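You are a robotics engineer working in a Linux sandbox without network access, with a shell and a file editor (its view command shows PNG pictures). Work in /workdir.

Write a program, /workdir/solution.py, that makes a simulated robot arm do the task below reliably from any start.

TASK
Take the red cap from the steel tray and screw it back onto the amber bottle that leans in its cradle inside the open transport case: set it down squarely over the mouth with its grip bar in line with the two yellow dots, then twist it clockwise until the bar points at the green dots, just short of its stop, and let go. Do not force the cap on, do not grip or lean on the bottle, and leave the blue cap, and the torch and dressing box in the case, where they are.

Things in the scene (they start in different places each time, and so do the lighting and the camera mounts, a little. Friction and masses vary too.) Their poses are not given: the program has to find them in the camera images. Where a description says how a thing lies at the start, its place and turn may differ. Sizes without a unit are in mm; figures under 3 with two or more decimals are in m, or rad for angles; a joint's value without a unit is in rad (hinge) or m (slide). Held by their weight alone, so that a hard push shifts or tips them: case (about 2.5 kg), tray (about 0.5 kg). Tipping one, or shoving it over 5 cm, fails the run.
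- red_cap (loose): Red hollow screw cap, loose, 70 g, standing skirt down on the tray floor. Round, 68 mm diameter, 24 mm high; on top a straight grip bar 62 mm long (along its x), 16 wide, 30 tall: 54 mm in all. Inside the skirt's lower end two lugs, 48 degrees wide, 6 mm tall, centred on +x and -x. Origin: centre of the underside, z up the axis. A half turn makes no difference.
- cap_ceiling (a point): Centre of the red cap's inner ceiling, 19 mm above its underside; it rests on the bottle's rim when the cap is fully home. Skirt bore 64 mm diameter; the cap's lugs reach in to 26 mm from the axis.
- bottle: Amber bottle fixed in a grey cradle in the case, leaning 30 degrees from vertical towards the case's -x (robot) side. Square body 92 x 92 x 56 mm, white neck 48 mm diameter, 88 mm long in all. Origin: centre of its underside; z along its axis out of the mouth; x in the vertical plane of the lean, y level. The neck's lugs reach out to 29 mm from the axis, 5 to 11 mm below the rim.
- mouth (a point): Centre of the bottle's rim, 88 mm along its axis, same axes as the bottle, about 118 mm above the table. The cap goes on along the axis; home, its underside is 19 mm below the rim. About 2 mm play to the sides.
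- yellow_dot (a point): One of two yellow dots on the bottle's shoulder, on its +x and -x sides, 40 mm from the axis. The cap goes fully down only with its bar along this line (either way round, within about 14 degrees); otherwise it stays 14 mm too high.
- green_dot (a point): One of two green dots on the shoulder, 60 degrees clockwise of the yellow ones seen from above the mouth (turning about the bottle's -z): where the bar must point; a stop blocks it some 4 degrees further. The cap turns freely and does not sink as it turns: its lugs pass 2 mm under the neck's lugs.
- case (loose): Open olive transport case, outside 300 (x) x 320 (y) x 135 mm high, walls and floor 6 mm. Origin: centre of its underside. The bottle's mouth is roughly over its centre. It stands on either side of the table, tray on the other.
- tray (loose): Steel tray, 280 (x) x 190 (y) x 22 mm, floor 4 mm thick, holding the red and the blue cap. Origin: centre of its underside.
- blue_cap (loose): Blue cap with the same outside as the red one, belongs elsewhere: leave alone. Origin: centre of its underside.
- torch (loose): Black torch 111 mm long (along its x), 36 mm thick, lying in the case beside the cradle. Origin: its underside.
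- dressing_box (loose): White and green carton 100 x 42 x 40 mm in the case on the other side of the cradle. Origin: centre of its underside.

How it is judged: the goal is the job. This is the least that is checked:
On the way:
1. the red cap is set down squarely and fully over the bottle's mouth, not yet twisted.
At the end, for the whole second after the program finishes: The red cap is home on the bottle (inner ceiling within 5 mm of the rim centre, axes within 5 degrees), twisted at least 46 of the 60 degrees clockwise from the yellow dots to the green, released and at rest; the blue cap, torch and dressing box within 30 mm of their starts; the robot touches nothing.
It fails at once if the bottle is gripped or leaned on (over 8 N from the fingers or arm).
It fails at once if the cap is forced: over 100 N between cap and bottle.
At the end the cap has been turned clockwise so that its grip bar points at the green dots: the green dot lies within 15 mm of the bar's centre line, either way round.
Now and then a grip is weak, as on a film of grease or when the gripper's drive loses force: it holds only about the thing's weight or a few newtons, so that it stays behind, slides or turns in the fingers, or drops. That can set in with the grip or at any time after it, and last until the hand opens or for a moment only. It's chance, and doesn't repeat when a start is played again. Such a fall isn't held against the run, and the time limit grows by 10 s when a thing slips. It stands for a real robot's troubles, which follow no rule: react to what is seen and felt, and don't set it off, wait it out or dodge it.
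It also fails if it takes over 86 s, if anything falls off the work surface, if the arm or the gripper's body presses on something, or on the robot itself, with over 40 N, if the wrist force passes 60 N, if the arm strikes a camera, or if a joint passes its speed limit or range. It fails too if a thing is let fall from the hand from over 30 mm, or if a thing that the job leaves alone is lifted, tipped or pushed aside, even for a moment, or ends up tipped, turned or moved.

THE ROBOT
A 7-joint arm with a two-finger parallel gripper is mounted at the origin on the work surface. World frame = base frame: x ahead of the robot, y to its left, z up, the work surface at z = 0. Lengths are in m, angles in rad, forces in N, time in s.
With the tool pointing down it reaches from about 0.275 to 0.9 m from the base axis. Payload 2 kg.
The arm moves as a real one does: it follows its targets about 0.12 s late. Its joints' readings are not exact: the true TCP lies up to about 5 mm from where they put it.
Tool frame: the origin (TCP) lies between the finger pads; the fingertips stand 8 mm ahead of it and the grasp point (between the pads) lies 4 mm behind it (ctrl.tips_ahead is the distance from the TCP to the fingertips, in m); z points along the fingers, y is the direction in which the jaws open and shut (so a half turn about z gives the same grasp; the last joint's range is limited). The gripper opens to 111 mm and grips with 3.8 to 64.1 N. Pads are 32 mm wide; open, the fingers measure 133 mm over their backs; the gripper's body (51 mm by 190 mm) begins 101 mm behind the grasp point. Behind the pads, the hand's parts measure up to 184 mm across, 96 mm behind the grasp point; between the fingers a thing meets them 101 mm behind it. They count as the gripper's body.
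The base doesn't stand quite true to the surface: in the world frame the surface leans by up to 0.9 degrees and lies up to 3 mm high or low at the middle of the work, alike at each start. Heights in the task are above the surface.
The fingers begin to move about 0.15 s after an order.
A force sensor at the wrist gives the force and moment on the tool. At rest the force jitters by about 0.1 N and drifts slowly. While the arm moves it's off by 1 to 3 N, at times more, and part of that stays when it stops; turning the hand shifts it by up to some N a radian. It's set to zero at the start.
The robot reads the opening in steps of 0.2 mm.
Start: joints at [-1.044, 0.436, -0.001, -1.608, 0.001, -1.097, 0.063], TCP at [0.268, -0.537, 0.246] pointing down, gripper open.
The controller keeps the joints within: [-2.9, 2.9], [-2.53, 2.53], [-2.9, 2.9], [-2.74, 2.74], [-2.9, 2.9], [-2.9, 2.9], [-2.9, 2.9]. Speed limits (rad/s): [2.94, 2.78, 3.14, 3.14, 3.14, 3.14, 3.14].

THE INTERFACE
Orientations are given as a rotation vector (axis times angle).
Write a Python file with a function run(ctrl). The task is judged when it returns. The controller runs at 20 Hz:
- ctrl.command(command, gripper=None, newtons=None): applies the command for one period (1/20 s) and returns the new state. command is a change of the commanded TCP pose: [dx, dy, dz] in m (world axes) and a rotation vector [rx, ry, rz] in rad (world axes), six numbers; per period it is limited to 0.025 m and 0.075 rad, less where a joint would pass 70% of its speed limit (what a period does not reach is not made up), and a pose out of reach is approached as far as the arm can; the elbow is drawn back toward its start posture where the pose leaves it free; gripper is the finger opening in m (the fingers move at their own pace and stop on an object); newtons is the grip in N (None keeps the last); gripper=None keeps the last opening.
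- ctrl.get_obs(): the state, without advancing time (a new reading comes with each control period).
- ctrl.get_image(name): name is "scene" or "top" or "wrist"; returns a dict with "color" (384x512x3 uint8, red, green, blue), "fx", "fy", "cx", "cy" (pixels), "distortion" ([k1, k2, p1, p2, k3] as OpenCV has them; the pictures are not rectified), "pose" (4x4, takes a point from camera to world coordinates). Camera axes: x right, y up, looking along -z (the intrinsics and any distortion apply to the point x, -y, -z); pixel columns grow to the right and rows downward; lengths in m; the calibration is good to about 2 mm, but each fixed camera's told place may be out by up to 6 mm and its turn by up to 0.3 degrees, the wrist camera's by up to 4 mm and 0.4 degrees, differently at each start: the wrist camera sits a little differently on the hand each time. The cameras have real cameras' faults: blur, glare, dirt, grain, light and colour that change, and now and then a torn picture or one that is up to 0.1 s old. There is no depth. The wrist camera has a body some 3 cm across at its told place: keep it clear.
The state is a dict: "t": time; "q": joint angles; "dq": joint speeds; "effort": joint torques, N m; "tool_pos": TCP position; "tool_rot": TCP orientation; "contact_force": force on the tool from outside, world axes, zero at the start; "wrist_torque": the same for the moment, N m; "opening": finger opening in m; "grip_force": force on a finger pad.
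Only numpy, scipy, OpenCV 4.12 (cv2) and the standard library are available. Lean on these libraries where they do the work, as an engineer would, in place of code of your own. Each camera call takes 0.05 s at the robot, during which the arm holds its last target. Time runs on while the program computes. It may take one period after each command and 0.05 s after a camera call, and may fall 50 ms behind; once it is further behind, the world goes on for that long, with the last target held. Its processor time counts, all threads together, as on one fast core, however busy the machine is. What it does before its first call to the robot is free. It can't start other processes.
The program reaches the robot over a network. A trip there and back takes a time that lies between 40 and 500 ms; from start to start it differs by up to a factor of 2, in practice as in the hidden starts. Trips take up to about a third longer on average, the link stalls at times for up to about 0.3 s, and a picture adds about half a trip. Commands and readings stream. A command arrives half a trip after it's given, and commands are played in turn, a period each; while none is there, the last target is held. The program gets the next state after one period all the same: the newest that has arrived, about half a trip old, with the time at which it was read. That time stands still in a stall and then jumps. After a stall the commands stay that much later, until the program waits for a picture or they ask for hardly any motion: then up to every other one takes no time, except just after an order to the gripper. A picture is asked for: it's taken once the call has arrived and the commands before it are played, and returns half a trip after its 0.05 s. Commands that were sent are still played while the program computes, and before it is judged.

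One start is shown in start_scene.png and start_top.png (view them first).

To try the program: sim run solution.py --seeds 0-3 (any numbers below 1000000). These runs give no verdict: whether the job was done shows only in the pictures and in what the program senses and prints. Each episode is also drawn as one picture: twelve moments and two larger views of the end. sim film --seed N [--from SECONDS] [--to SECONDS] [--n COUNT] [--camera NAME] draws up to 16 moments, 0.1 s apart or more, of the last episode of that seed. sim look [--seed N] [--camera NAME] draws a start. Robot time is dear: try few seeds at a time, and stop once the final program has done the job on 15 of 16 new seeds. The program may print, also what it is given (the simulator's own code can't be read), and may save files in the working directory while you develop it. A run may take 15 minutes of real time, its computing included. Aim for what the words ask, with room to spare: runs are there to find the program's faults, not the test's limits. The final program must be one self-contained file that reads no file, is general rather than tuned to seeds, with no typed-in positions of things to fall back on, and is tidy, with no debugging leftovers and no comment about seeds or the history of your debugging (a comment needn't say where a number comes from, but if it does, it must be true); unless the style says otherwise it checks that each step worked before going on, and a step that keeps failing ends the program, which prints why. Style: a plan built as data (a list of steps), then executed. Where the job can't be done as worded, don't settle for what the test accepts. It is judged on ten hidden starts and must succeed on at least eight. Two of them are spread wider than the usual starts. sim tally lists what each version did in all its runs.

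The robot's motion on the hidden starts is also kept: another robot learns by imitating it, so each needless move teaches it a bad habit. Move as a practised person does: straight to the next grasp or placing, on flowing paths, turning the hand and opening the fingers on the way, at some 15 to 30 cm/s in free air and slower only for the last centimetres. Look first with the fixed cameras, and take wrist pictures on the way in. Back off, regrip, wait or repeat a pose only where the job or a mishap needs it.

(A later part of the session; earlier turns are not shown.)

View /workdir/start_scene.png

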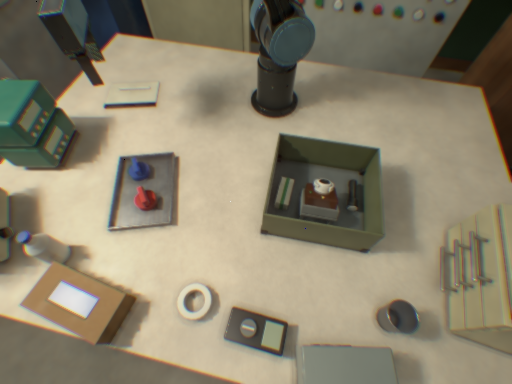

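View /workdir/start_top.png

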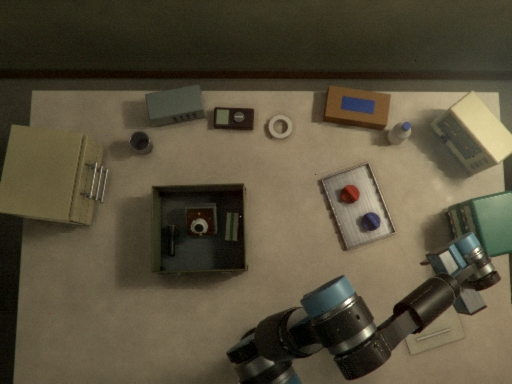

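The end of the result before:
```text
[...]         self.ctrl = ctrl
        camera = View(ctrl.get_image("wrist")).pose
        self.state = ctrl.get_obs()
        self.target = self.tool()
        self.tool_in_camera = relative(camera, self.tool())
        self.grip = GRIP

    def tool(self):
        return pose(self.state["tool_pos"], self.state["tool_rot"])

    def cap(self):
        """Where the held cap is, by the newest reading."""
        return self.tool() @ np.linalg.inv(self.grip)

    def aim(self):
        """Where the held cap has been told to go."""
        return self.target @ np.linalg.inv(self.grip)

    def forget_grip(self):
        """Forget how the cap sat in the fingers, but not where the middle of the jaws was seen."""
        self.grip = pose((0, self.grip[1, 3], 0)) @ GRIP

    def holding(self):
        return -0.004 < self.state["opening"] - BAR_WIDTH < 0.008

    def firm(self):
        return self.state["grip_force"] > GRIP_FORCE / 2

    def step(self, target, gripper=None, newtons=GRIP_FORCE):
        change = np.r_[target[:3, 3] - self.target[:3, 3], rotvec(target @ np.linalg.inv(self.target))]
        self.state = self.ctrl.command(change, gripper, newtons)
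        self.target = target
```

```bash
cd /workdir && sim run solution.py --seeds 2008-2015 2>&1 | tail -60
```

```text
seed 2008: ran (20.42 s, 0.28 s of it while the program computed)
  peaks (forces smoothed over 0.04 s; joint_speed as a share of its limit): {'wrist_N': 21.44, 'joint_speed': 0.41}
  printed:
    The cap is seen on the bottle, twisted by about 55 degrees.
seed 2009: ran (19.77 s, 0.29 s of it while the program computed)
  peaks (forces smoothed over 0.04 s; joint_speed as a share of its limit): {'wrist_N': 19.66, 'joint_speed': 0.43}
  printed:
    The cap is seen on the bottle, twisted by about 56 degrees.
seed 2010: ran (19.48 s, 0.29 s of it while the program computed)
  peaks (forces smoothed over 0.04 s; joint_speed as a share of its limit): {'wrist_N': 19.0, 'joint_speed': 0.27}
  printed:
    The cap is seen on the bottle, twisted by about 58 degrees.
seed 2011: ran (21.06 s, 0.31 s of it while the program computed)
  peaks (forces smoothed over 0.04 s; joint_speed as a share of its limit): {'wrist_N': 20.21, 'joint_speed': 0.2}
  printed:
    The cap is seen on the bottle, twisted by about 55 degrees.
seed 2012: ran (18.3 s, 0.38 s of it while the program computed)
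  peaks (forces smoothed over 0.04 s; joint_speed as a share of its limit): {'wrist_N': 18.74, 'joint_speed': 0.32}
  printed:
    The cap is seen on the bottle, twisted by about 57 degrees.
seed 2013: ran (19.99 s, 0.23 s of it while the program computed)
  peaks (forces smoothed over 0.04 s; joint_speed as a share of its limit): {'wrist_N': 21.35, 'joint_speed': 0.3}
  printed:
    The cap is seen on the bottle, twisted by about 56 degrees.
seed 2014: ran (19.62 s, 0.19 s of it while the program computed)
  peaks (forces smoothed over 0.04 s; joint_speed as a share of its limit): {'wrist_N': 20.57, 'joint_speed': 0.24}
  printed:
    The cap is seen on the bottle, twisted by about 54 degrees.
seed 2015: ran (20.32 s, 0.29 s of it while the program computed)
  peaks (forces smoothed over 0.04 s; joint_speed as a share of its limit): {'wrist_N': 21.15, 'joint_speed': 0.22}
  printed:
    The cap is seen on the bottle, twisted by about 53 degrees.
seed 2008 drawn, picture: /workdir/pics/film_85_2008.png
seed 2009 drawn, picture: /workdir/pics/film_85_2009.png
seed 2010 drawn, picture: /workdir/pics/film_85_2010.png
seed 2011 drawn, picture: /workdir/pics/film_85_2011.png
seed 2012 drawn, picture: /workdir/pics/film_85_2012.png
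seed 2013 drawn, picture: /workdir/pics/film_85_2013.png
seed 2014 drawn, picture: /workdir/pics/film_85_2014.png
seed 2015 drawn, picture: /workdir/pics/film_85_2015.png
8 run
```

```bash
cd /workdir && python3 -c "
import cv2,glob,numpy as np
fs=[f'pics/film_77_{s}.png' for s in range(2000,2008)]+[f'pics/film_85_{s}.png' for s in range(2008,2016)]
a=[];b=[]
for f in fs:
    im=cv2.imread(f)
    c=im[675:1000,150:520].copy(); cv2.putText(c,f[-8:-4],(4,20),0,0.7,(0,255,255),2); a.append(c)
    b.append(np.hstack([im[0:225,0:300],im[450:675,900:1200]]))
cv2.imwrite('pics/ends.png',np.vstack([np.hstack(a[i:i+4]) for i in range(0,16,4)]))
cv2.imwrite('pics/startend.png',np.vstack([np.hstack(b[i:i+3]+[np.zeros_like(b[0])]*(3-len(b[i:i+3]))) for i in range(0,16,3)]))
"; sim tally | tail -30
```

View /workdir/pics/ends.png

View /workdir/pics/startend.png

```text
versions 1-7: 28 runs
version 8, dev/run_d.py: 4 runs, on seeds 4-7; peak wrist force 27 N, highest fall 2 mm, largest shift of a thing to be left alone 1 mm
version 9, dev/run_e.py: 6 runs, on seeds 8-13; peak wrist force 7 N, highest fall 150 mm, largest shift of a thing to be left alone 1 mm
version 10, dev/run_f.py: 6 runs, on seeds 4-9; peak wrist force 23 N, highest fall 0 mm, largest shift of a thing to be left alone 0 mm
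version 11, dev/run_g.py: 6 runs, on seeds 10-15; peak wrist force 23 N, highest fall 0 mm, largest shift of a thing to be left alone 1 mm
version 12, dev/run_h.py: 2 runs, on seeds 10-11; peak wrist force 20 N, highest fall 0 mm, largest shift of a thing to be left alone 3 mm
version 13, dev/run_i.py: 3 runs, on seeds 16-18; peak wrist force 20 N, highest fall 0 mm, largest shift of a thing to be left alone 1 mm
version 14, dev/run_j.py: 2 runs, on seeds 19-20; peak wrist force 10 N, highest fall 0 mm, largest shift of a thing to be left alone 0 mm
version 15, dev/run_k.py: 2 runs, on seeds 21-22; peak wrist force 20 N, highest fall 4 mm, largest shift of a thing to be left alone 1 mm
version 16, dev/run_l.py: 1 runs, on seeds 23; peak wrist force 18 N, highest fall 3 mm, largest shift of a thing to be left alone 0 mm
version 17, solution.py: 8 runs, on seeds 1000-1007; peak wrist force 21 N, highest fall 0 mm, largest shift of a thing to be left alone 0 mm
version 18, dev/run_m.py: 1 runs, on seeds 1005; peak wrist force 0 N, highest fall 0 mm, largest shift of a thing to be left alone 0 mm
version 19, solution.py as it stands: 16 runs, on seeds 2000-2015; peak wrist force 23 N, highest fall 0 mm, largest shift of a thing to be left alone 0 mm
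```

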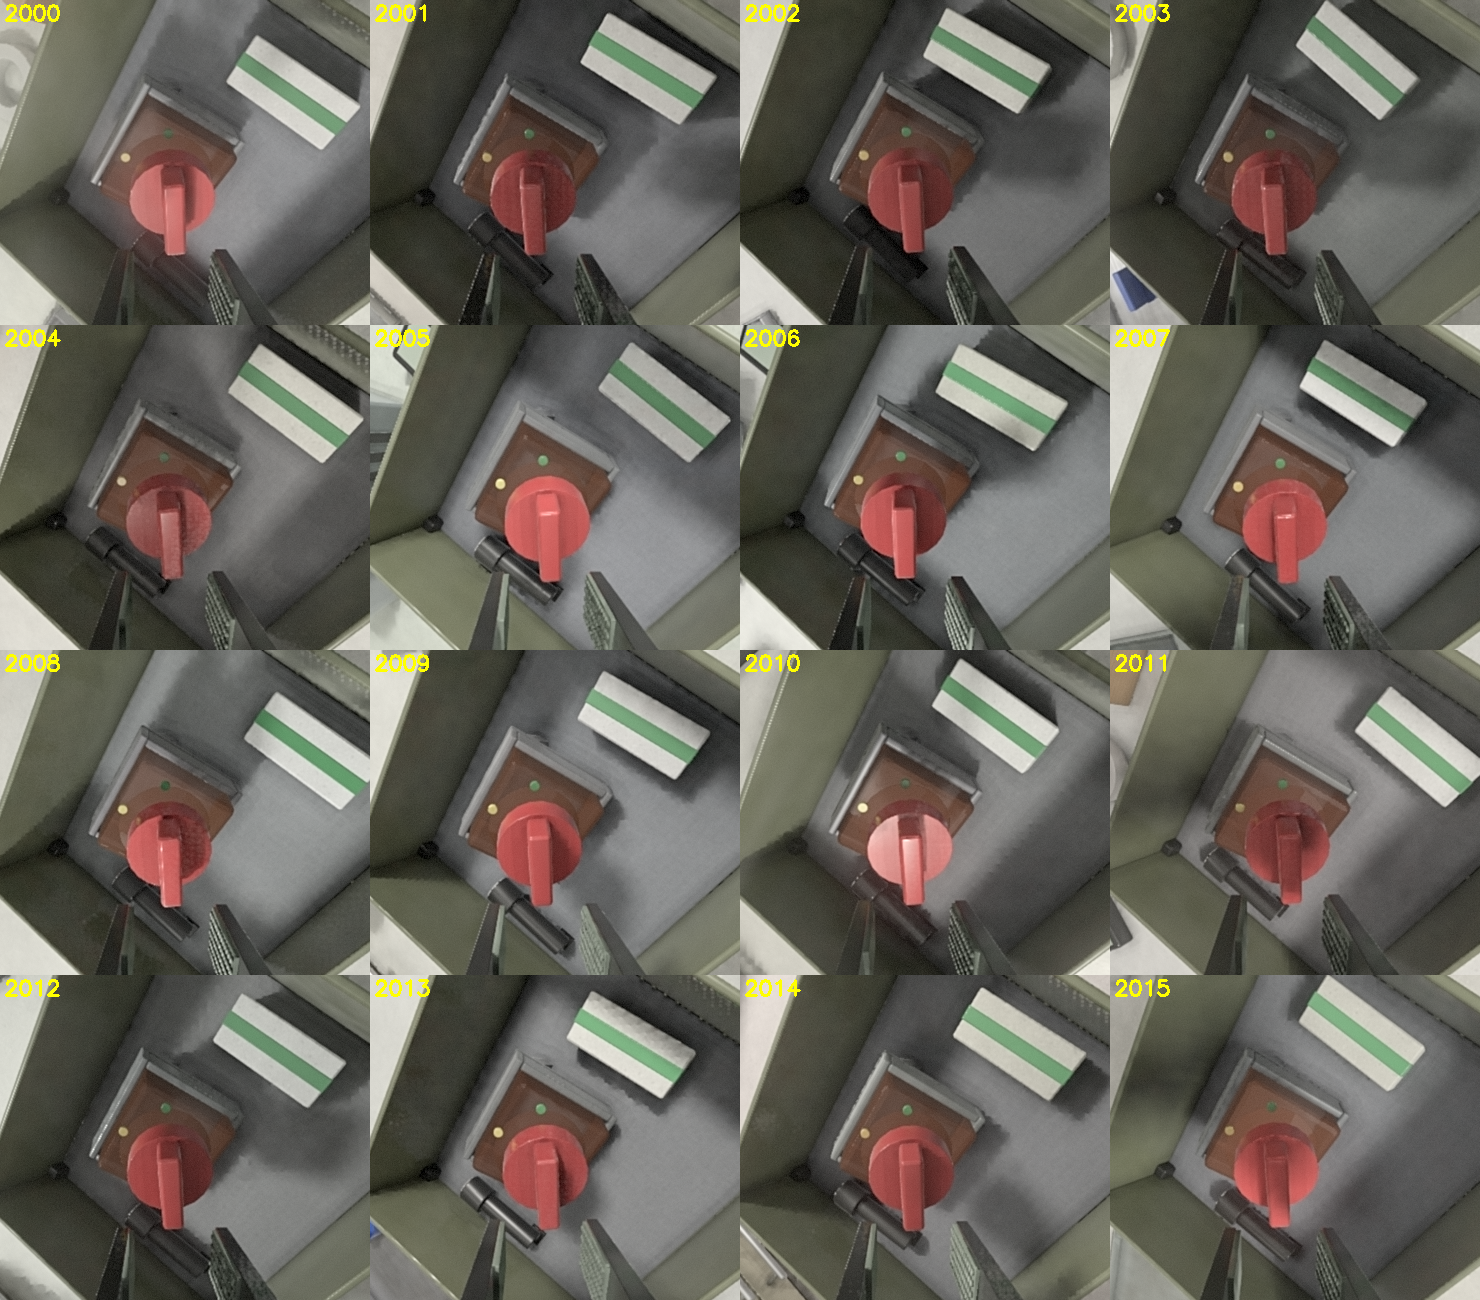

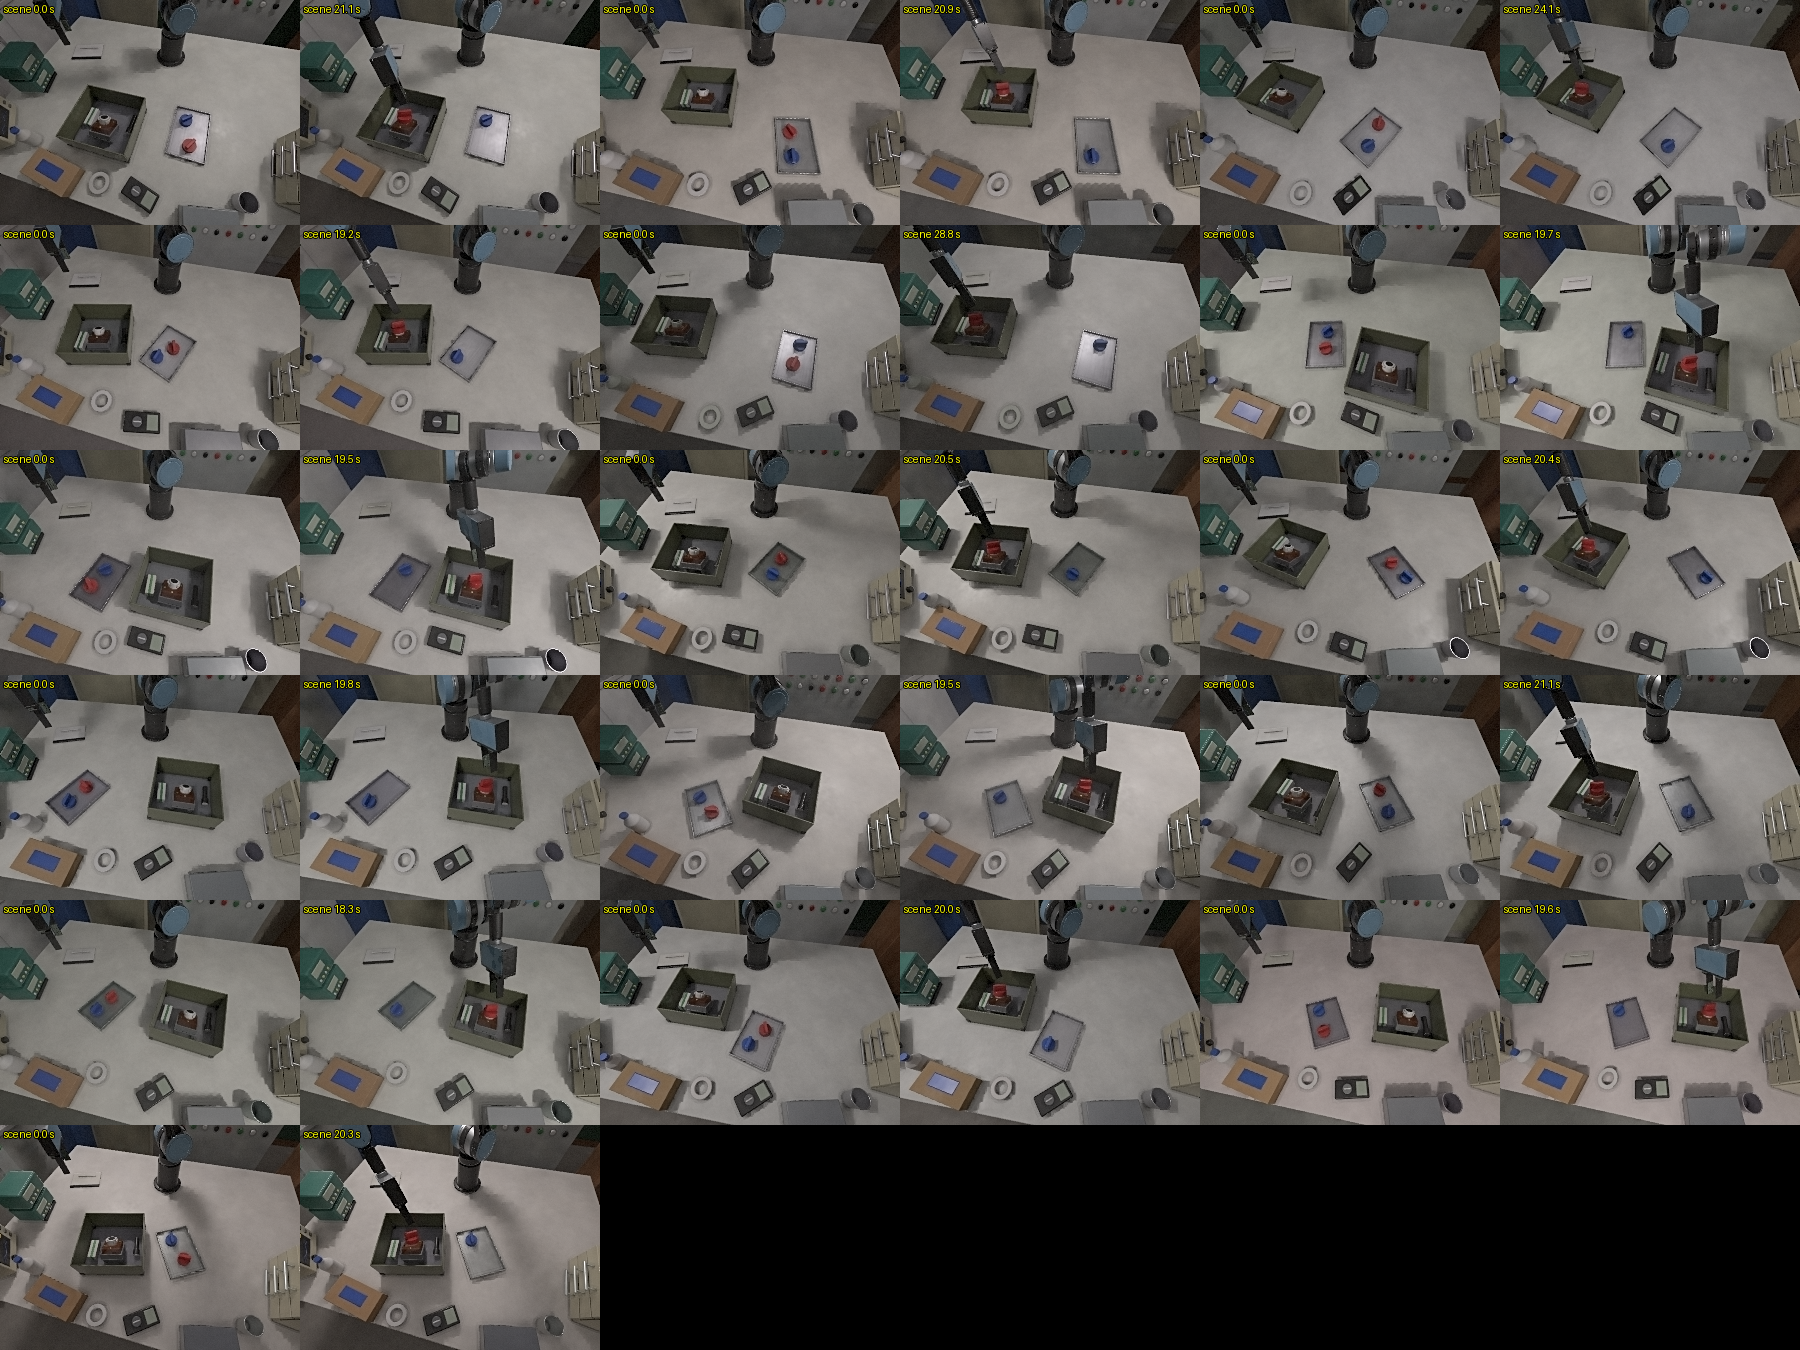

